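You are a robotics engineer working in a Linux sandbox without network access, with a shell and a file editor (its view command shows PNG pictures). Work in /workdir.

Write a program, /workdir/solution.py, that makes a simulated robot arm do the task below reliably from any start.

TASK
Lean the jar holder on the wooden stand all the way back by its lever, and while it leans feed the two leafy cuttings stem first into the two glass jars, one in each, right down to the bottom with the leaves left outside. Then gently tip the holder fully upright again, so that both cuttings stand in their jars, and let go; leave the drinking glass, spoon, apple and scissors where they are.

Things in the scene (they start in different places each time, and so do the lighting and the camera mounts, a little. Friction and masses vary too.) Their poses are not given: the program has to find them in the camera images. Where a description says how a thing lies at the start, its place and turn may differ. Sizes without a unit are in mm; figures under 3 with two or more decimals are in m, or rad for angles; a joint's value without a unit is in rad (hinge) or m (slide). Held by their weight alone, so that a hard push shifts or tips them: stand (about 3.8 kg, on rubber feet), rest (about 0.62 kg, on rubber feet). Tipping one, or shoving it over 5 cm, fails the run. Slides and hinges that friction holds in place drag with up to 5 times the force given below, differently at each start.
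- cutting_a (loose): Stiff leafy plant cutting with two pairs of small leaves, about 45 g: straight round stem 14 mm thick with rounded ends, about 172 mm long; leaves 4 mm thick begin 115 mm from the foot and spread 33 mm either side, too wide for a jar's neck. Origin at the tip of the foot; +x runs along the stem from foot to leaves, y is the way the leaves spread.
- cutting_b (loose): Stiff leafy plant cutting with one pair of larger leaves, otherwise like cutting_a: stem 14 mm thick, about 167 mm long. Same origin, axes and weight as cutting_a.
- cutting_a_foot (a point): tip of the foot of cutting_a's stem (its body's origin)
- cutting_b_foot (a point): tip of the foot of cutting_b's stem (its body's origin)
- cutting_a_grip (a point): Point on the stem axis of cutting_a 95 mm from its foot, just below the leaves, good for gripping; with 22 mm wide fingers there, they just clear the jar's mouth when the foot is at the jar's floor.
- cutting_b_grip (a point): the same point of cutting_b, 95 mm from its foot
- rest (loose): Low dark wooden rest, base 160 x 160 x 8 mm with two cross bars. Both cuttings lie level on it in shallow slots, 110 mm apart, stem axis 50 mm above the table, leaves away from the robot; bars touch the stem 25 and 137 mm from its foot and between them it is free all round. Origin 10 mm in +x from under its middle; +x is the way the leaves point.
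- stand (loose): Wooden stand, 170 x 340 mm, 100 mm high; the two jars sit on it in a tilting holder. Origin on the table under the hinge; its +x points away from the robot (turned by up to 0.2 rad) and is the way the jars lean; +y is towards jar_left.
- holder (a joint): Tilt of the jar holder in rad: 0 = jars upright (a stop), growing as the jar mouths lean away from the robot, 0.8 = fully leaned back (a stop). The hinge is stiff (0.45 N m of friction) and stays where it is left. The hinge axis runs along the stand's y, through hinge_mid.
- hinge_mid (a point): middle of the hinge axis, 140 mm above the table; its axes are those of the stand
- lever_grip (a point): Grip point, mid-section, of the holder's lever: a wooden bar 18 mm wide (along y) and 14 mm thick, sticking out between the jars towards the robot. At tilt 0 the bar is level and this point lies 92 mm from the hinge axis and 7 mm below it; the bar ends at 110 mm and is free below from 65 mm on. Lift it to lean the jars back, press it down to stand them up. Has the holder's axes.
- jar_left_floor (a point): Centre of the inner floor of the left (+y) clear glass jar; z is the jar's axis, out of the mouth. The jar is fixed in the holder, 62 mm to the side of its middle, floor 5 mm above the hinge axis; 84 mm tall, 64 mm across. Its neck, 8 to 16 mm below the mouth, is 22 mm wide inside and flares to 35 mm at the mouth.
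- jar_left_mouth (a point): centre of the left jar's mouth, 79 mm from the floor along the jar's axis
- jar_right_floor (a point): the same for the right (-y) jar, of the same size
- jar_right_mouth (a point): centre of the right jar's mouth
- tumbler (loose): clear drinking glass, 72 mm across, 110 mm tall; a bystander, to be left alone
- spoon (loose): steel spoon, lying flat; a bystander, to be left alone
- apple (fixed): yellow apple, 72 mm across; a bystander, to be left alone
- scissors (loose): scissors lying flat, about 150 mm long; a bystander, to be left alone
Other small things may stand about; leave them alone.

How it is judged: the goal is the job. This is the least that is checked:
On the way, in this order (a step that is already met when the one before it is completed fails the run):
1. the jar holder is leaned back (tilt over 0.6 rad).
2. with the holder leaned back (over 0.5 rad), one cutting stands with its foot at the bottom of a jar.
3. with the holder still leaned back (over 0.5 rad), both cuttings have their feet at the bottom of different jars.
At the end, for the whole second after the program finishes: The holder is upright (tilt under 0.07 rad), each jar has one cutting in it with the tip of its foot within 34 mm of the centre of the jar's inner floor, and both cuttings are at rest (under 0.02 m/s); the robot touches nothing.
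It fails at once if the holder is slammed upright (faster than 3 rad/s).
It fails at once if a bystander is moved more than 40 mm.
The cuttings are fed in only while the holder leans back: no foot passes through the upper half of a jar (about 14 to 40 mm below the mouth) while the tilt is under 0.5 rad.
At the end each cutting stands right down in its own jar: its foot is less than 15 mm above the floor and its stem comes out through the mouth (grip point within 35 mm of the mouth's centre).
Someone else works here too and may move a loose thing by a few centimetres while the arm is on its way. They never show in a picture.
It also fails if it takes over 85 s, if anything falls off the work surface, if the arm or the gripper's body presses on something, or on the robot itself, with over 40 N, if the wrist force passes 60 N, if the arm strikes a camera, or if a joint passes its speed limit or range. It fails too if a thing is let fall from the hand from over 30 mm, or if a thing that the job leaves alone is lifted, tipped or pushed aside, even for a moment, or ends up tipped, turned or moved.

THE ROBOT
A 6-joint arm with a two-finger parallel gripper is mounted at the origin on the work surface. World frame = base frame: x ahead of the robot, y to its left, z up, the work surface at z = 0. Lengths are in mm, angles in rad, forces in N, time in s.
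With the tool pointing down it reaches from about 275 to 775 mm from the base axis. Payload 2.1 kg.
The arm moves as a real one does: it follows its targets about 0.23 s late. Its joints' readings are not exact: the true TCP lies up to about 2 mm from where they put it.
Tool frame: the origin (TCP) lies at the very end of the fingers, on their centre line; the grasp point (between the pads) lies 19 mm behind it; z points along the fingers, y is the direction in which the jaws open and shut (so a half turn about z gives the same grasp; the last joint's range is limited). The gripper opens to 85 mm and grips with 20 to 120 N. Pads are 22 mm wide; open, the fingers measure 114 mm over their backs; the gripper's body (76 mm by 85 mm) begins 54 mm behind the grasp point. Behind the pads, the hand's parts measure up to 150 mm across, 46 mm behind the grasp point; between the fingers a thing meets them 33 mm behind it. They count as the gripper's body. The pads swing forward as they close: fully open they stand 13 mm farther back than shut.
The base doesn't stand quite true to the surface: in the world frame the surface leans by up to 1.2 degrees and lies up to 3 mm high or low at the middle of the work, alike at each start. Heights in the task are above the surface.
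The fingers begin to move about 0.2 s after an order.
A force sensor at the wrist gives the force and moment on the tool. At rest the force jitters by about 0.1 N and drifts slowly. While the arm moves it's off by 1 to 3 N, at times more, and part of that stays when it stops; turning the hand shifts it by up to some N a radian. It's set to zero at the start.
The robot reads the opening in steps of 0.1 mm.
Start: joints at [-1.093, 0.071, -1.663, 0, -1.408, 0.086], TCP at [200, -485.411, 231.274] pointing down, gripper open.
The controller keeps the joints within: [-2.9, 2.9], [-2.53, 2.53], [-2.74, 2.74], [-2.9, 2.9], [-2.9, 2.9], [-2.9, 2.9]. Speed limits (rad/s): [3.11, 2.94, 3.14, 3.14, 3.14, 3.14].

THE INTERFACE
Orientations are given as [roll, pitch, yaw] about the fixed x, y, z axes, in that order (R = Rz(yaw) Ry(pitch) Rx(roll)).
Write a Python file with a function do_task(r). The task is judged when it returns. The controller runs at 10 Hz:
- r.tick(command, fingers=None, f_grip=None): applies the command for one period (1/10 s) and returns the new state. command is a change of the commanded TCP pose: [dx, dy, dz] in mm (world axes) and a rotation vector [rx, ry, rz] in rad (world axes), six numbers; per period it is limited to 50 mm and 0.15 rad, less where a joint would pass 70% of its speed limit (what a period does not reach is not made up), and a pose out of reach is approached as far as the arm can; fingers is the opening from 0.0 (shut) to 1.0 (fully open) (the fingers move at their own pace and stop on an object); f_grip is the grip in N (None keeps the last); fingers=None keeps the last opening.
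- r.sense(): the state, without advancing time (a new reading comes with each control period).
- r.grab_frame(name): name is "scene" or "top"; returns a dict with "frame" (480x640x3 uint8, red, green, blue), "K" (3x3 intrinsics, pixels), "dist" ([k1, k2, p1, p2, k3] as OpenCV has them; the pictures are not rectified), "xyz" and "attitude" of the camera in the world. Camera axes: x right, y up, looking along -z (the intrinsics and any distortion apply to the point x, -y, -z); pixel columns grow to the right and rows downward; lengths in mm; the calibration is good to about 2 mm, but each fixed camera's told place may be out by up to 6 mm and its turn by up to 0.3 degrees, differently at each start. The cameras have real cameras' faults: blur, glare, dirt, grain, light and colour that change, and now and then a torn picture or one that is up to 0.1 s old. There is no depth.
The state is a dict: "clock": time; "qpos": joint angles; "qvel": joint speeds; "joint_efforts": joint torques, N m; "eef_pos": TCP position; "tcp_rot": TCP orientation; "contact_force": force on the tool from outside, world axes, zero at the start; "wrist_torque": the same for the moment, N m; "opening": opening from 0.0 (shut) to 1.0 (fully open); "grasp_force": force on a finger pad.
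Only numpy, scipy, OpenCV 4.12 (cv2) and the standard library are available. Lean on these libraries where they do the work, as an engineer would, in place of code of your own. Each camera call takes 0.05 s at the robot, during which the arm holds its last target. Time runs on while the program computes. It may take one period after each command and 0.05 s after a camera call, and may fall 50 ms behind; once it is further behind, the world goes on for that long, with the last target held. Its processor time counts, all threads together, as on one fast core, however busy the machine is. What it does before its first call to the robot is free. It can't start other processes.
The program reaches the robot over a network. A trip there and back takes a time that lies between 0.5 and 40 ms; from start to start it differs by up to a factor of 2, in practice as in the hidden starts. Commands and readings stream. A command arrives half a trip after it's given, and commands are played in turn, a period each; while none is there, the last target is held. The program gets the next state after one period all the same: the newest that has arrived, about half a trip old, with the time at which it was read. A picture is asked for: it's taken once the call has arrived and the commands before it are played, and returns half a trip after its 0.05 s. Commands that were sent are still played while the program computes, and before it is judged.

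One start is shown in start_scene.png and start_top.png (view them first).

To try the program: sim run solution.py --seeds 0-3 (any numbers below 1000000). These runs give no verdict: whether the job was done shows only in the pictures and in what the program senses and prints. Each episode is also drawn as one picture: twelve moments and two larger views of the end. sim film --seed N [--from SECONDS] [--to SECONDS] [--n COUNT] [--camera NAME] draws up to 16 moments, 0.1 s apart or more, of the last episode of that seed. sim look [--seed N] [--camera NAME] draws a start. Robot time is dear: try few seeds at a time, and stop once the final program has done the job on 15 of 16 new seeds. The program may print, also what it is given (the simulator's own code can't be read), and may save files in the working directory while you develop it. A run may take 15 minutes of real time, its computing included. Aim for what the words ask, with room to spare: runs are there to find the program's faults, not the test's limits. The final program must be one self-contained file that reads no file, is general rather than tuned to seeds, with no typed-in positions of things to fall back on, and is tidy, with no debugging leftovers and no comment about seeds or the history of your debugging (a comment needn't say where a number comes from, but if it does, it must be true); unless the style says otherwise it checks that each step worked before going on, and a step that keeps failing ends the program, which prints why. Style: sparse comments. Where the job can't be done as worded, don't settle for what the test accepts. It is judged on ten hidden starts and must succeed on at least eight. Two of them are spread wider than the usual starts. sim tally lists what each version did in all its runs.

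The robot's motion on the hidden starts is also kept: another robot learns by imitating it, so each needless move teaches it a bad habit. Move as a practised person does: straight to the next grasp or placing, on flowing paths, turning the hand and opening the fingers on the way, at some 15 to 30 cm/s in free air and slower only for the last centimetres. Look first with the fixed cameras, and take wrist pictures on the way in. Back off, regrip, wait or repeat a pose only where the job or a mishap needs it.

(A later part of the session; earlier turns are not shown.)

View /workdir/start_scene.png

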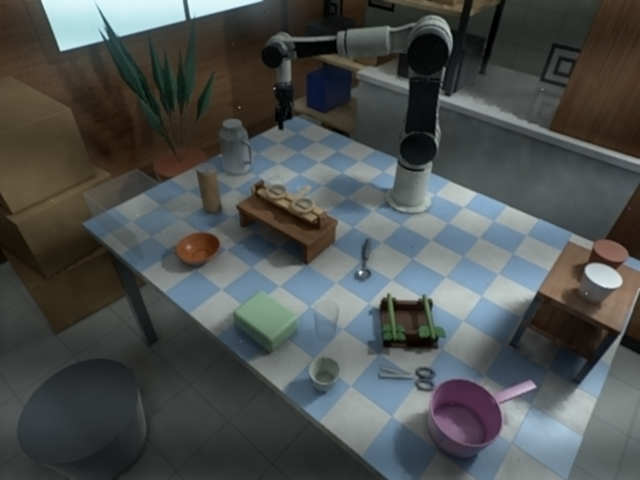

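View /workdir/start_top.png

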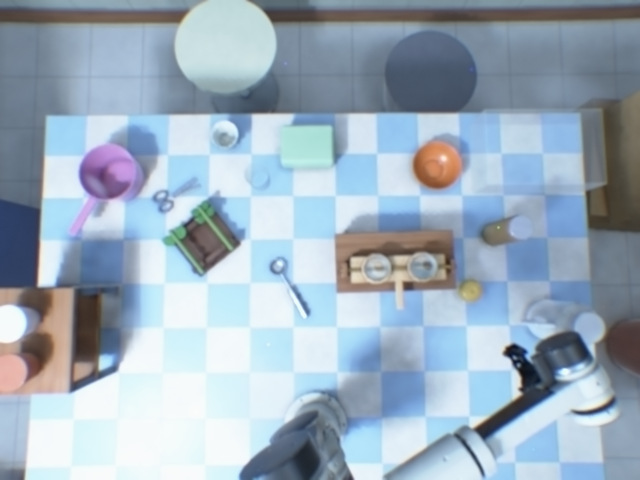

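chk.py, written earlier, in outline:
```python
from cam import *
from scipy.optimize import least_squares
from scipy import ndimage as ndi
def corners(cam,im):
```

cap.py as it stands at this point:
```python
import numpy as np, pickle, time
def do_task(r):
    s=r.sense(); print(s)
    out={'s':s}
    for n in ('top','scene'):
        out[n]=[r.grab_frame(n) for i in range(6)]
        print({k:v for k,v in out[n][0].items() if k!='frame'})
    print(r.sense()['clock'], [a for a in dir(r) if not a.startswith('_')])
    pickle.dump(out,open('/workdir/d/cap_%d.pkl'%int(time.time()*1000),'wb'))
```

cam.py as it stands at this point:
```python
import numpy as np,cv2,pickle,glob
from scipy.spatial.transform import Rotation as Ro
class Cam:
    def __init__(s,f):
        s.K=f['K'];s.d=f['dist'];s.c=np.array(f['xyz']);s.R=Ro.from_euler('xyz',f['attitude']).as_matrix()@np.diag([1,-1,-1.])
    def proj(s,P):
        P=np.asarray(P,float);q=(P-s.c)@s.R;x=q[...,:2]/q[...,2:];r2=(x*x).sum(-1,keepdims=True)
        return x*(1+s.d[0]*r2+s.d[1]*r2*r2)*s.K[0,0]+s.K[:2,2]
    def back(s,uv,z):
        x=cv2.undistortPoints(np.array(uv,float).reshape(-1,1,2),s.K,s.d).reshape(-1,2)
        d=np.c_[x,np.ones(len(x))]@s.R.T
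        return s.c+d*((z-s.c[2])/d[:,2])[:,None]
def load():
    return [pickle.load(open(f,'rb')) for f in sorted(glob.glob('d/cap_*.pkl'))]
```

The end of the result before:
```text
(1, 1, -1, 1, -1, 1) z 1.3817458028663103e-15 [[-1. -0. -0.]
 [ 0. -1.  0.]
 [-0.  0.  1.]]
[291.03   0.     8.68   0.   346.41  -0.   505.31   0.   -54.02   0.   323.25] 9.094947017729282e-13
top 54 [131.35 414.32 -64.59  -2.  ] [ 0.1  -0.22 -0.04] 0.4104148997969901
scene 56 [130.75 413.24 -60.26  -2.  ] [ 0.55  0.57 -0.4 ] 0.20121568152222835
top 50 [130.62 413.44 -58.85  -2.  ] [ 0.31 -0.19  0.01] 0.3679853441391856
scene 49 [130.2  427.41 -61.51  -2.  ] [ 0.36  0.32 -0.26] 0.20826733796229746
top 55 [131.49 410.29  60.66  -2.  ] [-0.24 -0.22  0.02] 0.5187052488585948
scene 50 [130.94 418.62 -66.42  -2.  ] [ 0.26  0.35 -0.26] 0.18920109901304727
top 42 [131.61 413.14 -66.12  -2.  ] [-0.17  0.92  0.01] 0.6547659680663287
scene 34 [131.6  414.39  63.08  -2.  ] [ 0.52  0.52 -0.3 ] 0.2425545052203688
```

```bash
cd /workdir; cat > chk2.py <<'E'
from chk import *
for ch in (0,1):
  print(ch)
  for d in load():
   for n in('top','scene'):
    cam=Cam(d[n][0]);im=np.mean([x['frame'] for x in d[n][:2]],0)
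    p=corners(cam,im)
    p=cv2.cornerSubPix(cv2.GaussianBlur(im[...,ch].astype('f4'),(0,0),.7),p.reshape(-1,1,2).copy(),(5,5),(-1,-1),(3,30,.005))[:,0]
    P=cam.back(p,0)[:,:2]-[413,-62]
    pit=np.arange(100,170,.2);z=np.exp(2j*np.pi*P[None]/pit[:,None,None]).mean(1);k=abs(z).argmax(0)
    a=pit[k];o=np.angle(z[k,[0,1]])/2/np.pi*a;ij=np.round((P-o)/a)
    def f(x):
        W=np.c_[ij*x[[0,7]],0*ij[:,0]];W=Ro.from_rotvec(x[4:7]).apply(W)+x[1:4];return (cam.proj(W)-p).ravel()
    x0=np.r_[a[0],o[0]+413,o[1]-62,0,0,0,0,a[1]];r=least_squares(lambda x:np.r_[f(x),(x[3]+2)*10],x0,loss='cauchy',f_scale=.3,x_scale='jac')
    print(n,len(p),r.x[[0,7,1,2]],np.degrees(r.x[4:7]),np.median(abs(r.fun)))
E
python3 chk2.py
```

```text
0
top 54 [133.98 131.35 418.65 -64.6 ] [ 0.06 -0.35 -0.08] 0.13747212902427464
scene 56 [133.18 130.62 412.98 -60.39] [ 0.23 -0.31 -0.03] 0.13213953834369363
top 50 [133.12 130.62 413.52 -58.66] [ 0.26 -0.27  0.01] 0.19576878696437916
scene 49 [132.33 130.21 427.58 -61.83] [ 0.12 -0.41  0.02] 0.15335410871574595
top 55 [134.16 131.59 414.33 -70.77] [-0.2  -0.38  0.03] 0.18270522043559367
scene 50 [133.27 130.71 418.61 -66.3 ] [-0.08 -0.46  0.11] 0.1657257396956595
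top 42 [134.22 131.47 415.81 -65.93] [-0.02 -0.35 -0.24] 0.2571271078296604
scene 34 [133.45 131.33 414.37 -67.77] [ 0.33 -0.17 -0.08] 0.24039448049518342
1
top 54 [133.98 131.36 418.61 -64.54] [ 0.03 -0.36 -0.08] 0.1660959031121365
scene 56 [133.2  130.63 413.01 -60.4 ] [ 0.23 -0.32 -0.03] 0.14235312745563533
top 50 [133.15 130.6  413.44 -58.75] [ 0.24 -0.26  0.  ] 0.21210782927846594
scene 49 [132.35 130.18 427.46 -61.61] [ 0.1  -0.43  0.05] 0.1660401420033395
top 55 [134.17 131.56 414.4  -70.71] [-0.24 -0.36  0.03] 0.19364761607948822
scene 50 [133.32 130.68 418.71 -66.19] [-0.1  -0.48  0.12] 0.16534280328329487
top 42 [134.14 131.49 416.05 -65.59] [-0.03 -0.37 -0.24] 0.28306180659348
scene 34 [133.49 131.33 414.49 -67.53] [ 0.33 -0.17 -0.07] 0.2406641739514157
```

```bash
cd /workdir; cat > cap.py <<'E'
import numpy as np, pickle
def do_task(r):
    s=r.sense(); out={'s':s}
    for n in ('top','scene'):
        out[n]=[r.grab_frame(n) for i in range(3)]
    pickle.dump(out,open('/workdir/d/cap_2_%d.pkl'%int(out['top'][0]['xyz'][0]*1000),'wb'))
    print(out['top'][0]['xyz'])
E
sim run cap.py --seeds 4-11 | grep -v peaks; cat > v3.py <<'E'
from cam import *
D=load()
cv2.imwrite('d/T.png',np.vstack([np.hstack([d['top'][0]['frame'][90:400,:,::-1] for d in D[i:i+2]]) for i in(4,6,8,10)]))
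cv2.imwrite('d/S.png',np.vstack([np.hstack([cv2.resize(d['scene'][0]['frame'][0:230,230:480,::-1],None,fx=2,fy=2,interpolation=cv2.INTER_CUBIC) for d in D[i:i+3]]) for i in(0,3,6)]))
E
python3 v3.py
```

View /workdir/d/T.png

View /workdir/d/S.png

```text
seed 4: ran (1.75 s)
  printed:
    [ 447.57747356  -24.27003887 1302.77392864]
seed 5: ran (1.83 s)
  printed:
    [ 434.67777814  -16.03871194 1310.37159941]
seed 6: ran (1.82 s)
  printed:
    [ 426.70387394  -11.15312268 1277.03573429]
seed 7: ran (1.77 s)
  printed:
    [ 415.85014124  -15.8968519  1287.25376578]
seed 8: ran (1.82 s)
  printed:
    [ 430.79111394   -1.58052263 1313.22499848]
seed 9: ran (1.84 s)
  printed:
    [ 445.67118612  -20.89443895 1295.88568478]
seed 10: ran (1.82 s)
  printed:
    [ 427.25568877  -22.79842413 1299.6748744 ]
seed 11: ran (1.84 s)
  printed:
    [ 442.17238148  -14.49692098 1313.17300005]
8 run
```

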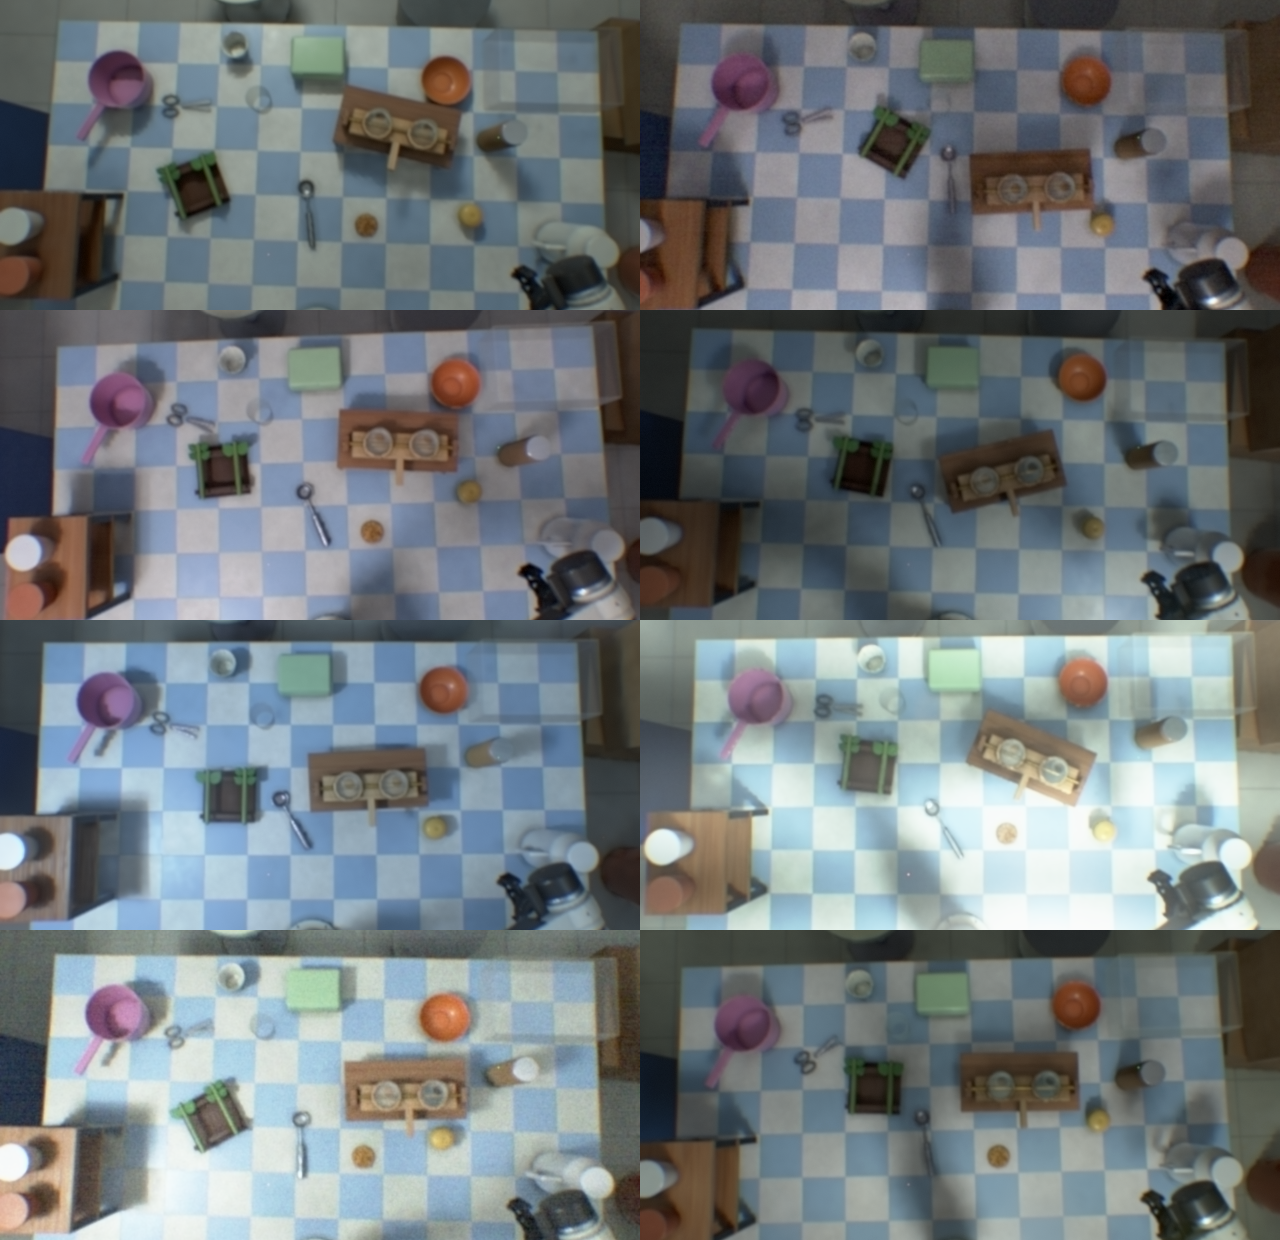

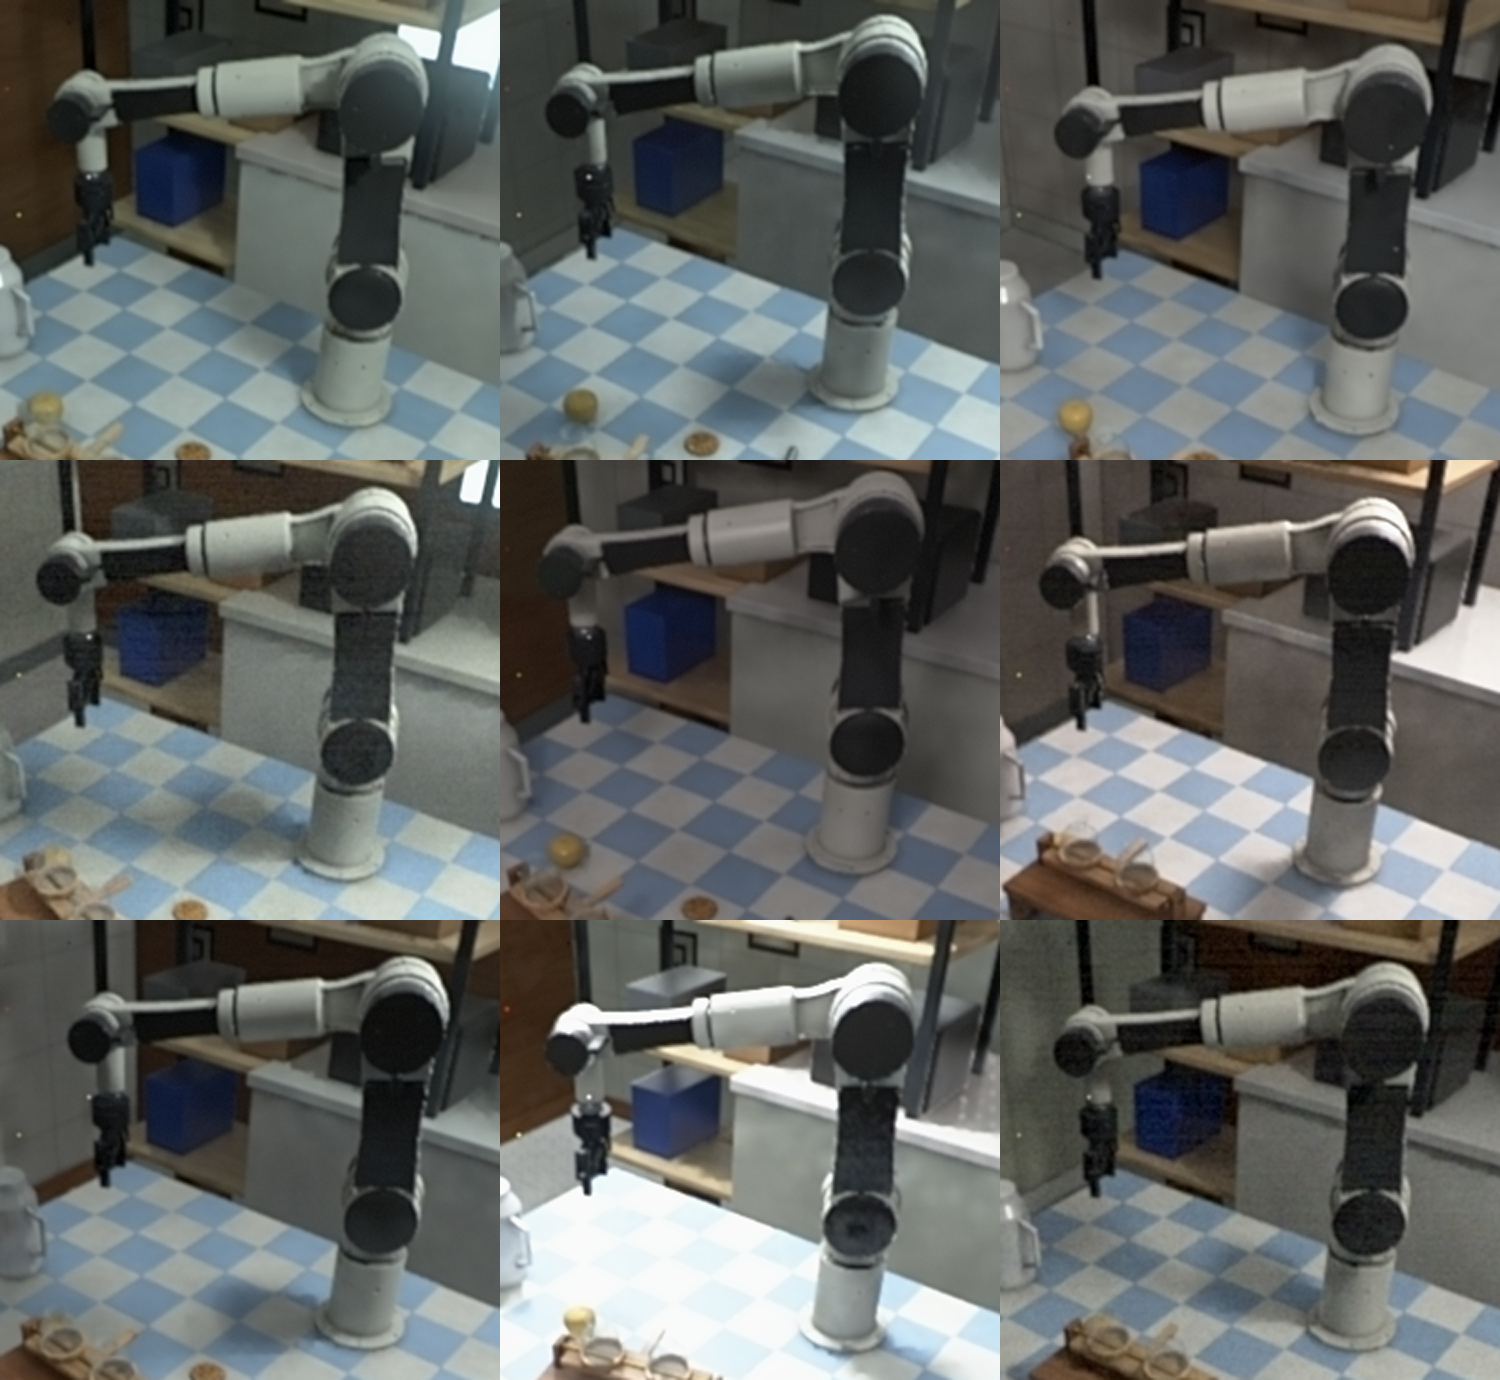

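```bash
cd /workdir; cat > ba.py <<'E'
from cam import *
import copy,time
from scipy.optimize import least_squares
from scipy import ndimage as ndi
np.set_printoptions(precision=2,suppress=True,linewidth=170)
def surf(P): return -4.9+0.0064*P[...,0]
def corners(cam,im):
    X,Y=np.mgrid[-150:950:5.,-800:800:5.];uv=cam.proj(np.stack([X,Y,0*X],-1)).astype('f4')
    red=cv2.GaussianBlur(im[...,0].astype('f4'),(0,0),.8)
    b=cv2.blur(cv2.remap(np.log(red+8),uv[...,0],uv[...,1],cv2.INTER_LINEAR,borderMode=cv2.BORDER_REPLICATE),(5,5));k=4
    q=[np.roll(b,(i,j),(0,1)) for i,j in((k,k),(-k,-k),(k,-k),(-k,k))]
    sc=abs(q[0]+q[1]-q[2]-q[3])/2-1.5*(abs(q[0]-q[1])+abs(q[2]-q[3]))
    sc=cv2.GaussianBlur(sc,(0,0),1)
    p=uv[(sc==ndi.maximum_filter(sc,15))&(sc>.03)];p=p[(p>8).all(1)&(p<[631,471]).all(1)]
    return cv2.cornerSubPix(red,p[:,None].copy(),(5,5),(-1,-1),(3,30,.005))[:,0]
def shifted(c,x):
    c=copy.copy(c);c.c=c.c+x[:3];c.R=Ro.from_rotvec(x[3:]/1000).as_matrix()@c.R;return c
def cap(cam,im,q1,d,rho,z=291):
    a=np.linspace(0,2*np.pi,48,endpoint=False);R=Ro.from_euler('z',q1)
    ring=lambda r:cam.proj(R.apply(np.c_[r*np.cos(a),0*a+d,z+r*np.sin(a)]))
    g=cv2.GaussianBlur(im.mean(2).astype('f4'),(0,0),.6)
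    i,o=ring(rho-3),ring(rho+3)
    def f(s):
        v=[ndi.map_coordinates(g,(p+s).T[::-1],order=1) for p in(i,o)]
        return -np.tanh((v[1]-v[0])/(v[1]+v[0]+10)*3).mean()
    from scipy.optimize import minimize
    G=[np.array([x,y]) for x in range(-6,7) for y in range(-6,7)];s=min(G,key=f)
    r=minimize(f,s,method='Nelder-Mead',options=dict(initial_simplex=s+np.array([[0,0],[.5,0],[0,.5]]),xatol=.02))
    C=R.apply([0,d,z]);return C,cam.proj(C)+r.x,-r.fun
def ba(d,capp=None):
    cams=[Cam(d[n][0]) for n in('top','scene')];ims=[np.median([x['frame'] for x in d[n][:3]],0) for n in('top','scene')]
    ps=[corners(c,i) for c,i in zip(cams,ims)];mid=np.array([450,0])
    Ps=[c.back(p,-2)[:,:2]-mid for c,p in zip(cams,ps)]
    pit=np.arange(80,200,.25);z=np.exp(2j*np.pi*np.vstack(Ps)[None]/pit[:,None,None]).mean(1);k=abs(z).argmax(0)
    a=pit[k];o=np.angle(z[k,[0,1]])/2/np.pi*a;ij=[np.round((P-o)/a) for P in Ps]
    ok=[abs(P-o-i*a).max(1)<20 for P,i in zip(Ps,ij)]
    if capp: C,cu,cs=cap(cams[1],ims[1],d['s']['qpos'][0],*capp)
    def f(x):
        out=[x[:12]/np.tile([3.5]*3+[2.5]*3,2)]
        cs=[shifted(c,x[6*k:6*k+6]) for k,c in enumerate(cams)]
        for c,p,i,m in zip(cs,ps,ij,ok):
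            W=i[m]*x[12:14];t=x[16]/1000;W=W@np.array([[1,t],[-t,1]])+x[14:16]+mid
            e=(c.proj(np.c_[W,surf(W)])-p[m]).ravel()/.3;out.append(e/(1+e*e/4)**.35)
        if capp: out.append((cs[1].proj(C)-cu)/.25)
        return np.concatenate(out)
    r=least_squares(f,np.r_[np.zeros(12),a,o,0],method='lm',ftol=1e-4)
    return [shifted(c,r.x[6*k:6*k+6]) for k,c in enumerate(cams)],ims,r.x,[m.sum() for m in ok]
if __name__=='__main__':
    D=load();X=[];B=[]
    for d in D:
        t=time.time();cams,ims,x,n=ba(d);print(n,x,round(time.time()-t,2));X.append(x);B.append((cams,ims))
    X=np.array(X);print(X.mean(0));print(X.std(0))
    for dd in(60,80,100,120):
      for rho in(50,54,58,62):
        r=[cap(c[1],i[1],-1.0935,dd,rho) for c,i in B];e=np.array([u-c[1].proj(C) for (C,u,s),(c,i) in zip(r,B)]);print(dd,rho,e.mean(0),e.std(0),np.mean([s[2] for s in r]))
E
python3 ba.py
```

```text
[np.int64(49), np.int64(58)] [ -3.34  -0.18  -3.69  -0.78   0.67   1.11   3.36   0.18   1.38  -3.26  -0.7   -0.1  133.61 131.03 -35.59 -65.71  -0.24] 0.19
[np.int64(49), np.int64(49)] [  2.41   0.07   0.64  -4.97  -1.29   0.16  -2.42  -0.07   1.33  -0.9    2.55  -0.93 133.19 130.75 -32.41 -65.03   0.35] 0.28
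[np.int64(48), np.int64(58)] [ -0.91  -0.19  -3.34   2.79   0.12   0.82   0.91   0.19   3.15   1.17   1.76  -0.57 133.85 131.29 -36.71  64.     1.35] 0.3
[np.int64(44), np.int64(43)] [ -2.07  -0.32  -1.68  -1.57  -0.88   2.46   2.08   0.32   0.01  -2.3   -1.16  -1.98 133.94 131.34 -34.63  62.89  -1.77] 0.24
[np.int64(49), np.int64(58)] [  1.57   0.59   0.6    1.19   3.93  -2.45  -1.58  -0.59   0.99  -0.34  -1.76   2.23 133.58 131.02 -38.78 -65.52   0.27] 0.26
[np.int64(48), np.int64(47)] [  1.94  -2.71   0.2    2.43   2.75   0.09  -1.94   2.72  -0.17  -0.87   1.64  -2.03 133.59 131.2  -35.63  64.4    2.78] 0.26
[np.int64(51), np.int64(46)] [ -1.     1.99   0.25  -5.04  -2.41  -0.15   1.    -1.99  -0.02  -2.78   2.42   1.39 133.73 131.18 -34.79 -67.34  -1.1 ] 0.42
[np.int64(46), np.int64(44)] [  1.14  -0.97  -1.51   2.26  -0.01  -0.34  -1.14   0.97   2.23   3.12   3.88  -0.46 133.72 131.33 -34.17  65.08  -1.71] 0.28
[np.int64(55), np.int64(56)] [  0.79   0.38   1.92  -0.48   0.41   3.69  -0.79  -0.38  -1.4    2.33  -0.62  -3.76 133.55 131.   -33.25  65.14  -0.73] 0.32
[np.int64(40), np.int64(51)] [  1.81  -2.67  -1.14   0.59  -1.21   1.1   -1.81   2.67   1.31   0.79  -1.12  -2.91 133.51 130.94 -37.04  64.86   1.28] 0.35
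[np.int64(44), np.int64(48)] [ -4.02  -1.51  -2.69  -0.57   1.22   1.49   4.05   1.51  -1.05  -3.37   1.7   -0.89 133.57 130.98 -34.67 -64.63  -0.55] 0.36
[np.int64(54), np.int64(46)] [ -0.78   1.1    2.62  -0.83  -1.58   2.72   0.78  -1.1   -3.2    1.75  -2.88  -1.93 133.39 130.94 -34.71  68.13  -0.82] 0.25
[ -0.21  -0.37  -0.65  -0.41   0.14   0.89   0.21   0.37   0.38  -0.39   0.48  -0.99 133.6  131.08 -35.2   10.52  -0.08]
[ 2.06  1.35  1.93  2.46  1.76  1.55  2.07  1.35  1.66  2.14  2.01  1.62  0.19  0.17  1.65 64.39  1.3 ]
60 50 [-0.52  4.53] [4.06 1.15] 0.2825472056865692
60 54 [-0.43  5.25] [2.95 0.98] 0.30685224011540413
60 58 [-0.56  5.31] [1.09 1.01] 0.36361326028903324
60 62 [0.16 5.31] [0.36 0.32] 0.6137224932511648
80 50 [-0.42  1.93] [3.92 1.34] 0.28383387128512066
80 54 [-0.71  2.47] [2.74 0.89] 0.3101724733908971
80 58 [0.18 2.16] [0.64 0.77] 0.3988296836614609
80 62 [0.3  2.54] [0.34 0.32] 0.6231393913427988
100 50 [ 0.42 -0.75] [3.89 1.32] 0.28518392890691757
100 54 [-0.04 -0.36] [2.68 1.04] 0.3137853592634201
100 58 [ 0.41 -0.6 ] [0.32 0.46] 0.44160393873850506
100 62 [ 0.43 -0.28] [0.32 0.33] 0.6272881974776586
120 50 [-0.1  -3.67] [3.69 1.35] 0.2863052412867546
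120 54 [ 0.08 -3.19] [2.45 1.18] 0.31859397143125534
120 58 [ 0.49 -3.39] [0.3  0.46] 0.4820631941159566
120 62 [ 0.53 -3.16] [0.3  0.34] 0.6261839220921198
```

```bash
cd /workdir; cat > dims.py <<'E'
from ba import *
from scipy.optimize import minimize
D=load();B=[ba(d)[:2] for d in D];pickle.dump(B,open('d/B.pkl','wb'))
def place(P,q):
    c,s=np.cos(q[2]),np.sin(q[2]);W=np.stack([q[0]+c*P[...,0]-s*P[...,1],q[1]+s*P[...,0]+c*P[...,1],P[...,2]],-1);W[...,2]+=surf(W);W[...,0]-=0.0064*P[...,2];return W
def rect(x0,x1,y0,y1,z,e):
    t=np.linspace(.05,.95,20);o=np.ones(20)
    P=np.vstack([np.c_[o*(x0-e),y0+t*(y1-y0)],np.c_[o*(x1+e),y0+t*(y1-y0)],np.c_[x0+t*(x1-x0),o*(y0-e)],np.c_[x0+t*(x1-x0),o*(y1+e)]]);return np.c_[P,np.full(80,z)]
Q=[]
for cams,ims in B:
    im=cv2.GaussianBlur(ims[0].astype('f4'),(0,0),.7);w=(im[...,0]-im[...,2])/(im.sum(2)+30)
    def f(q,e):
        v=[ndi.map_coordinates(w,cams[0].proj(place(rect(-70,100,-170,170,100,k),q)).T[::-1],order=1) for k in(-e,e)]
        return -np.tanh((v[0]-v[1])*8).mean()
    q=min(([x,y,a] for x in range(480,660,12) for y in range(-260,-40,12) for a in np.arange(-.45,.45,.1)),key=lambda q:f(q,12))
    for e in(8,3): q=minimize(f,q,args=(e,),method='Nelder-Mead',options=dict(initial_simplex=q+np.r_[np.zeros((1,3)),np.diag([4,4,.03])])).x
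    print(q,f(q,3),q[2]-np.arctan2(q[1],q[0]));Q.append(q)
pickle.dump(Q,open('d/Q.pkl','wb'))
rows=[]
for k,z in((0,100),(0,140),(1,100),(1,140)):
    X,Y=np.mgrid[150:-150:-.5,200:-200:-.5];A=0
    for (cams,ims),q in zip(B,Q):
        if abs(q[2])>.2 and k:continue
        uv=cams[k].proj(place(np.stack([X,Y,0*X+z],-1),q)).astype('f4');a=cv2.remap(ims[k].astype('f4'),uv[...,0],uv[...,1],cv2.INTER_CUBIC);A=A+a/a.mean()
    A=np.clip(A/np.percentile(A,99.5)*255,0,255).astype('u1')[...,::-1].copy()
    A[::40,::40]=(0,0,255);A[1::40,::40]=(0,0,255);A[20::40,::40]=(255,0,0);A[21::40,::40]=(255,0,0);rows.append(A)
cv2.imwrite('d/avg.png',np.vstack([np.hstack(rows[:2]),np.hstack(rows[2:])]))
E
python3 dims.py
```

View /workdir/d/avg.png

```text
[ 601.14 -172.55    0.02] -0.48856133 0.30344308339233567
[ 624.25 -102.81    0.22] -0.38892606 0.379769993083762
[575.54 -83.85  -0.1 ] -0.35404092 0.04217137803219914
[ 568.75 -216.03   -0.33] -0.451231 0.028734323823588037
[ 595.19 -207.72   -0.2 ] -0.32944897 0.1362456669370186
[ 456.73 -224.84    0.07] -0.45053452 0.5298978711930011
[ 579.54 -212.51   -0.07] -0.4661166 0.27804111471723714
[ 500.94 -133.9     0.26] -0.37885416 0.5202814000454432
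[ 494.27 -159.65    0.04] -0.34529346 0.3534031407097203
[ 540.44 -194.51   -0.41] -0.30793202 -0.05982322128221823
[ 516.57 -243.84    0.04] -0.384014 0.48573673496037156
[ 535.91 -189.44   -0.02] -0.37223098 0.31833395933988917
```

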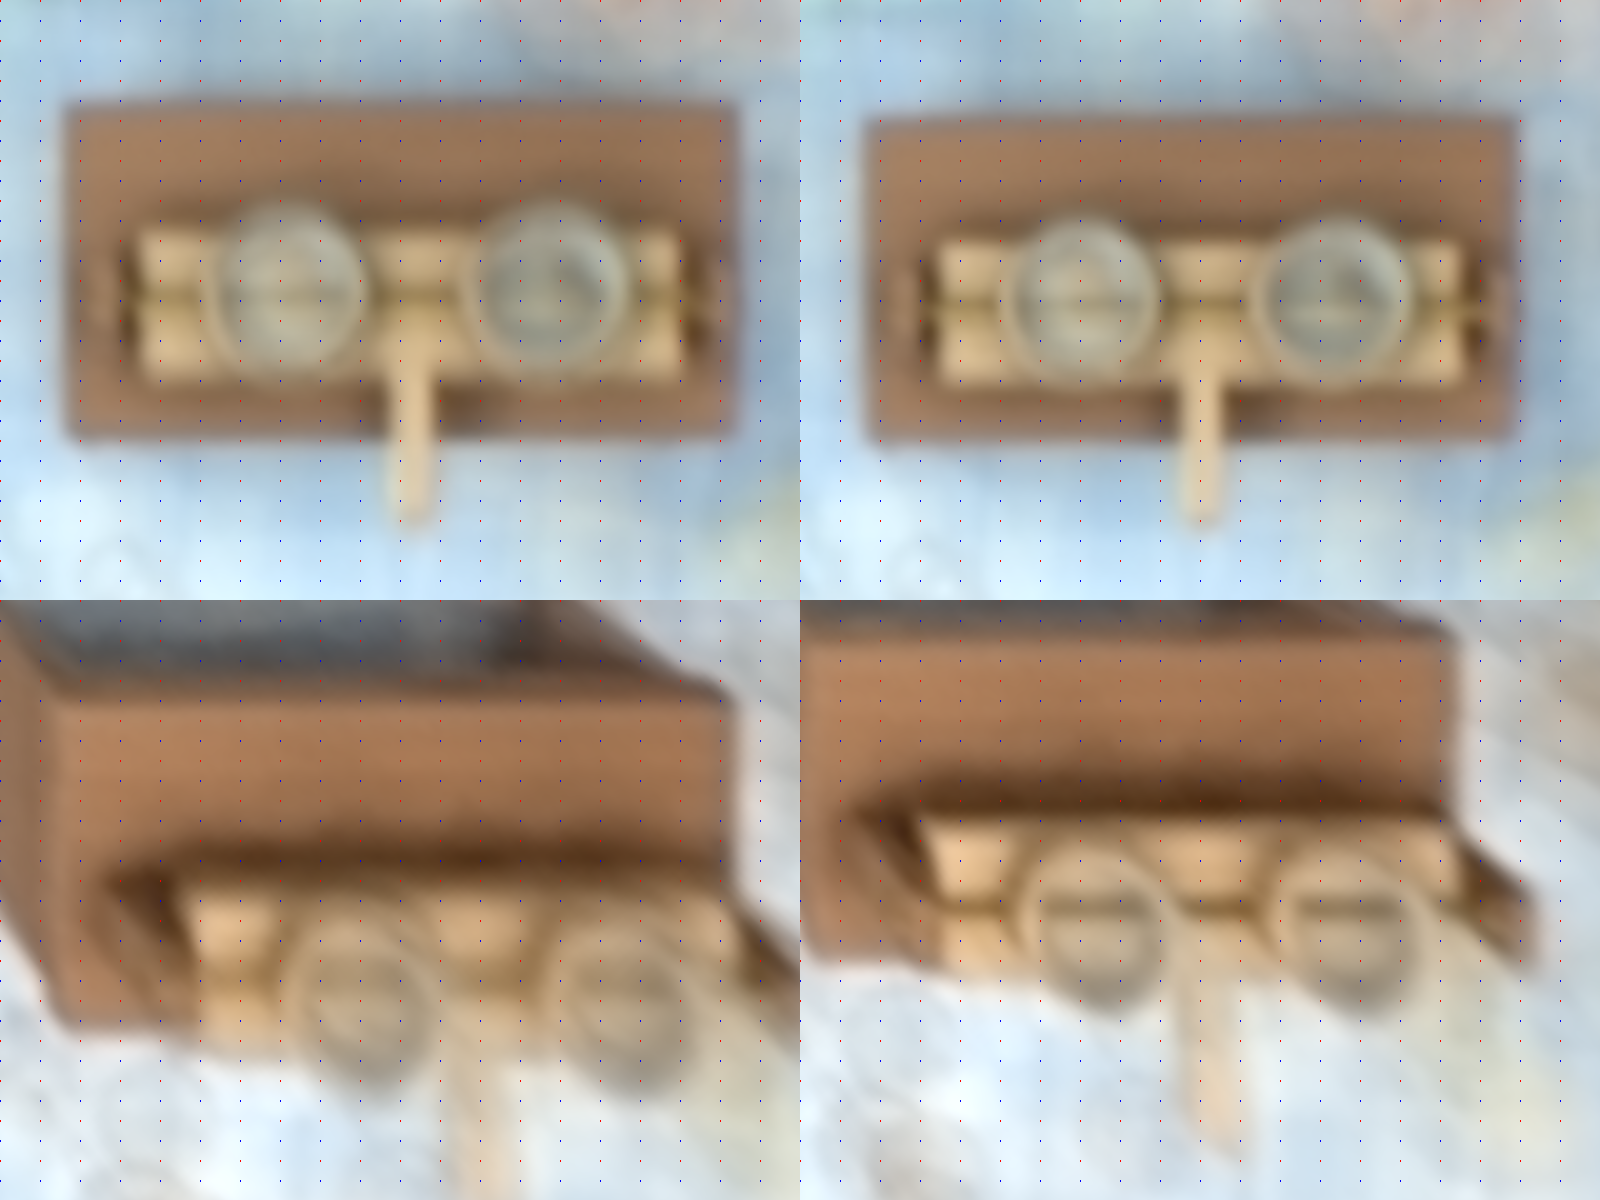

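```bash
cd /workdir; cat > dims2.py <<'E'
from ba import *
from scipy.optimize import minimize
B=pickle.load(open('d/B.pkl','rb'));Q=pickle.load(open('d/Q.pkl','rb'))
def place(P,q):
    c,s=np.cos(q[2]),np.sin(q[2]);W=np.stack([q[0]+c*P[...,0]-s*P[...,1],q[1]+s*P[...,0]+c*P[...,1],P[...,2]],-1);W[...,2]+=surf(W);W[...,0]-=0.0064*P[...,2];return W
def samp(cam,im,P):
    uv=cam.proj(P).astype('f4');return cv2.remap(im,uv[...,0],uv[...,1],cv2.INTER_LINEAR)
def wb(cam,im):
    X,Y=np.mgrid[150:800:15.,-450:450:15.];im=im.astype('f4');return im/np.percentile(samp(cam,im,np.stack([X,Y,0*X],-1)).reshape(-1,3),80,axis=0).astype('f4')
def shape(x,y,k):
    m=np.hypot(x-np.clip(x,7,(165,160)[k]),y)<7
    for cx,cy,a,b in([(128,19,13,15),(156,18,13,14)],[(137,22,21,18)])[k]: m|=((x-cx)/a)**2+((abs(y)-cy)/b)**2<1
    return m.astype('f4')
X,Y=np.mgrid[-20:195:2.,-50:50.1:2.];T=[cv2.GaussianBlur(shape(X,Y,k),(0,0),1.3) for k in(0,1)]
X2,Y2=np.mgrid[200:-20:-.33333,60:-60:-.33333];A=np.zeros((2,2)+X2.shape+(3,));G=np.zeros((2,2)+X2.shape)
W=[]
for cams,ims in B:
    ims=[wb(c,i) for c,i in zip(cams,ims)];W.append(ims);gs=[i@np.float32([-.5,1,-.5]) for i in ims]
    x,y=np.mgrid[200:750:4.,50:600:4.];R=samp(cams[0],gs[0],np.stack([x,y,0*x+48],-1));res=[]
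    for k in(0,1):
        best=(0,)
        for a in np.arange(-.8,.8,.08):
            u,v=np.mgrid[-100:101:4.,-100:101:4.];t=cv2.GaussianBlur(shape(u*np.cos(a)+v*np.sin(a)+95,v*np.cos(a)-u*np.sin(a),k),(0,0),1)
            r=cv2.matchTemplate(R,t,cv2.TM_CCOEFF_NORMED);i,j=np.unravel_index(r.argmax(),r.shape)
            if res: 
                r[np.hypot(x[25:-25,25:-25]-res[0][0],y[25:-25,25:-25]-res[0][1])<60]=0;i,j=np.unravel_index(r.argmax(),r.shape)
            best=max(best,(r[i,j],x[i+25,0],y[0,j+25],a))
        res.append(best[1:])
    for q in res:
        def f(q,k,cs):return -np.mean([np.corrcoef(samp(cams[c],gs[c],place(np.stack([X-95,Y,0*X+50],-1),q)).ravel(),T[k].ravel())[0,1] for c in cs])
        nm=lambda q,k,cs:minimize(f,q,args=(k,cs),method='Nelder-Mead',options=dict(initial_simplex=np.array(q)+np.r_[np.zeros((1,3)),np.diag([2,2,.02])],xatol=.01))
        rs=[nm(q,k,(0,1)) for k in(0,1)];k=int(rs[1].fun<rs[0].fun);q=rs[k].x
        print(k,q,round(rs[k].fun,2),round(rs[1-k].fun,2),(nm(q,k,(0,)).x-nm(q,k,(1,)).x)*[1,1,100])
        for c in(0,1):
            P=place(np.stack([X2-95,Y2,0*X2+50],-1),q);A[k,c]+=samp(cams[c],ims[c],P);G[k,c]+=samp(cams[c],gs[c],P)
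def ov(a,k):
    a=np.clip(a,0,255).astype('u1').copy();a[cv2.Canny((shape(X2,Y2,k)*255).astype('u1'),50,100)>0]=(0,0,255);return a
cv2.imwrite('d/avg.png',np.vstack([np.hstack([ov(A[k,c][...,::-1]*28,k) for k in(0,1) for c in(0,1)]),np.hstack([ov(np.dstack([G[k,c]/G[k,c].max()*255]*3),k) for k in(0,1) for c in(0,1)])]))
def scan(name,c,p0,p1,n,w):
    o=np.arange(-14,14.1,.5);P=np.linspace(p0,p1,15)[None]+o[:,None,None]*np.array(n);r=[]
    for (cams,_),ims,q in zip(B,W,Q):
        v=samp(cams[c],ims[c]@np.float32(w),place(P,q)).mean(1);g=v[:-10]-v[10:];r.append((o[5+g.argmax()],g.max()))
    r=np.array(r);print(name,np.median(r[:,0]),r[:,0],r[:,1].min().round(2),r[:,1].mean().round(2))
wood=(.5,0,-1);br=(.6,.4,0)
for c in(0,1):
  print('cam',c)
  scan('far',c,(100,-160,100),(100,160,100),(1,0,0),wood if c==0 else br)
  scan('near',c,(-70,100,100),(-70,165,100),(-1,0,0),wood)
  scan('left',c,(-60,170,100),(90,170,100),(0,1,0),wood if c==0 else br)
  scan('right',c,(20,-170,100),(90,-170,100),(0,-1,0),wood)
  scan('bl',c,(-30,132,140),(25,132,140),(0,1,0),br)
  scan('br',c,(-30,-132,140),(25,-132,140),(0,-1,0),br)
  scan('bfar',c,(32,-15,140),(32,15,140),(1,0,0),br)
  scan('bfar2',c,(32,-120,128),(32,120,128),(1,0,0),br)
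  scan('bnear',c,(-38,100,140),(-38,125,140),(-1,0,0),br)
  scan('levl',c,(-105,9,140),(-75,9,140),(0,1,0),(1,0,-1))
  scan('levr',c,(-105,-9,140),(-75,-9,140),(0,-1,0),(1,0,-1))
  scan('levend',c,(-110,-3,140),(-110,3,140),(-1,0,0),(1,0,-1))
  scan('axle-',c,(-4,-15,140),(-4,15,140),(1,0,0),br)
  scan('axle+',c,(4,-15,140),(4,15,140),(-1,0,0),br)
scan('farbot',1,(100,-120,86),(100,120,86),(0,0,-1),(1,0,-1))
scan('legbot',1,(-50,160,0),(80,160,0),(0,1,0),wood)
scan('legnear',1,(-60,160,10),(-60,160,70),(-1,0,0),wood)
scan('rlegfar',1,(90,-160,15),(90,-160,70),(0,-1,0),wood)
E
python3 dims2.py
```

View /workdir/d/avg.png

```text
0 [458.2  326.55   0.06] -0.9 -0.85 [-2.45 -0.16 -2.26]
1 [450.89 435.95   0.06] -0.9 -0.83 [-0.4   0.66  0.02]
0 [547.37 337.74  -0.25] -0.9 -0.86 [-0.13 -0.52 -1.35]
1 [520.36 232.04  -0.24] -0.91 -0.82 [ 0.92  1.01 -0.75]
1 [478.5  396.77  -0.12] -0.9 -0.82 [ 0.5  -0.81 -2.4 ]
0 [465.83 287.6   -0.12] -0.9 -0.86 [-0.32  0.84 -1.32]
1 [449.94 365.94   0.03] -0.9 -0.83 [ 1.75  0.21 -0.16]
0 [487.85 215.75   1.28] -0.71 -0.67 [ 8.53 -2.56 13.7 ]
1 [465.36 328.56   0.4 ] -0.91 -0.83 [-1.28 -0.32  0.26]
1 [465.83 485.45  -1.59] -0.72 -0.71 [-5.4  -2.22 11.83]
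1 [616.86 213.86  -0.48] -0.91 -0.82 [ 0.74  1.05 -1.46]
0 [634.87 156.68   1.15] -0.61 -0.56 [ -2.83   2.34 -11.45]
1 [547.56 257.55   0.07] -0.91 -0.82 [ 0.59  0.32 -0.47]
0 [565.7  410.38  -1.15] -0.72 -0.68 [-11.17  -5.57  25.33]
1 [543.9  337.77  -0.16] -0.9 -0.82 [ 0.99 -0.96 -0.8 ]
0 [525.26 229.49  -0.16] -0.88 -0.85 [-0.49 -0.   -2.65]
0 [474.57 197.76  -0.  ] -0.89 -0.86 [-0.23  0.39 -2.96]
1 [475.31 307.43  -0.02] -0.91 -0.82 [ 0.29  0.15 -1.78]
0 [556.35 339.22  -0.11] -0.87 -0.82 [ 0.   -0.2  -0.33]
1 [543.88 229.35  -0.11] -0.87 -0.78 [-0.72  0.28 -2.85]
0 [476.95 281.88   0.49] -0.89 -0.85 [1.04 0.38 0.17]
1 [421.81 378.28   0.5 ] -0.89 -0.8 [ 2.97 -0.2  -2.03]
0 [563.97 290.89  -0.04] -0.9 -0.86 [ 0.58 -0.29 -1.93]
1 [558.35 181.6   -0.04] -0.91 -0.83 [0.33 1.04 0.29]
cam 0
far -1.75 [ 2.  -2.5  2.5 -1.   2.  -1.5 -2.  -2.5 -2.5 -0.5 -2.  -2. ] 0.06 0.09
near 0.5 [ 0.5  1.5 -2.   0.5 -5.5 -3.   1.   2.   2.5  2.   0.   0. ] 0.06 0.12
left -1.25 [-0.5  1.  -4.   1.  -1.5 -1.  -0.5 -3.5 -3.5 -1.5  0.  -5.5] 0.07 0.13
right -1.25 [-2.  -4.5  1.  -4.5 -1.5 -1.  -1.   1.   0.5 -1.5 -2.   1.5] 0.04 0.1
bl -2.25 [-1.   1.  -3.5  1.5 -0.5 -4.  -0.5 -5.5 -4.  -4.5 -0.5 -8.5] 0.12 0.21
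br -1.75 [-2.5 -5.5  0.  -5.  -2.5 -1.  -3.5  1.   0.  -1.  -4.5  2.5] 0.12 0.18
bfar -4.0 [ 1.5 -4.   2.  -3.5  1.5 -4.  -4.5 -6.  -5.  -3.5 -5.  -6.5] 0.08 0.18
bfar2 -1.0 [ 1.  -1.5  4.   0.   4.5 -1.5 -1.5 -3.5 -4.5 -0.5 -3.5  2. ] 0.05 0.1
bnear 5.0 [-1.5  5.  -3.   5.  -4.   3.   5.5  7.   6.   3.5  5.   5. ] 0.05 0.17
levl 1.0 [ 1.   4.5 -1.5  3.5  2.5  0.5  2.5 -3.   1.  -2.   4.5  0.5] 0.06 0.1
levr 2.0 [ 2.  -3.5  3.5 -1.   3.5  1.   1.   4.5  3.   2.  -1.   3.5] 0.05 0.09
levend 2.75 [ 1.   5.5 -1.5  7.  -2.5  3.   5.   4.   2.   2.5  2.5  9.5] 0.04 0.09
axle- -9.25 [ -3.5 -10.   -2.5  -9.5  -3.5 -11.  -10.   -2.5 -11.5  -9.  -11.5   1. ] 0.06 0.11
axle+ 0.5 [-3.   2.  -1.5  0.5 -1.5  0.5  1.5  2.   3.   0.5  1.5 -1.5] 0.03 0.09
cam 1
far -2.0 [ 4.  -1.5  5.5 -2.   5.  -2.  -2.5 -4.5 -2.5 -2.  -2.  -2. ] 0.02 0.11
near -1.0 [-5.5 -0.5 -6.   0.  -8.5 -1.5 -2.   1.5  2.  -2.   2.  -0.5] 0.07 0.12
left 0.75 [  3.  -11.    3.    4.5   2.   -3.    3.5  -6.   -0.5  -1.    4.   -4.5] -0.01 0.04
right -1.75 [-2.  -5.5  0.5 -6.  -3.  -1.  -4.   0.5 -1.  -1.5 -4.5  0.5] 0.05 0.1
bl -0.25 [-1.   1.  -3.5  2.5  8.5 -2.5  0.5 -5.5 -3.   4.5  1.  -2. ] 0.07 0.13
br -2.5 [-4.  -6.  -1.  -7.  -7.   1.5 -6.   0.5 -1.  -1.  -6.5 -0.5] 0.06 0.1
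bfar 1.75 [ 8.   0.  11.  -1.   8.5 -1.5  1.  -2.   8.   1.5  2.   4.5] 0.11 0.2
bfar2 -5.5 [ -1.5  -9.5   2.   -8.    2.5  -4.5  -5.5 -11.5  -3.5  -5.5  -6.5  -8.5] 0.06 0.14
bnear 1.75 [  1.    5.   11.5   2.   -3.5  11.5   9.5 -11.5  -7.    1.5  11.5  -5.5] -0.0 0.04
levl 0.0 [  1.5   3.5  -3.5   6.   -3.    1.   -2.   -9.   -1.    6.    3.5 -11.5] 0.01 0.05
levr 10.25 [ 8.   0.5 11.   6.5 11.5  7.   9.5 11.5 11.5 11.5  6.  11.5] -0.0 0.05
levend 7.75 [  6.   11.5  11.5  10.    6.5  10.5   9.    6.5   6.5   1.5  11.5 -11.5] -0.0 0.04
axle- -6.25 [-2.5 -7.5 -2.  -9.  -2.  -8.5 -6.  -7.5 -6.  -2.5 -6.5 -6.5] 0.06 0.11
axle+ 3.5 [-1.5  3.  -1.   3.5 -2.5  4.   4.   5.   4.   2.5  3.5  3.5] 0.06 0.12
farbot -9.25 [ -0.5 -11.5   6.5 -11.5  11.5  -8.  -11.    1.5 -10.5 -11.5  -6.  -11.5] 0.02 0.04
legbot 4.0 [4.5 7.  2.5 5.5 3.5 1.  4.5 6.5 1.  1.5 4.5 1. ] 0.03 0.1
legnear 7.75 [ 5.  11.5  2.5  8.5  2.   7.  10.5 10.5  8.5  5.  11.5  5.5] 0.04 0.1
rlegfar 9.0 [11.5  3.5 11.5 -7.  11.5  9.5  8.5  7.5  9.   9.   5.  11.5] 0.01 0.07
```

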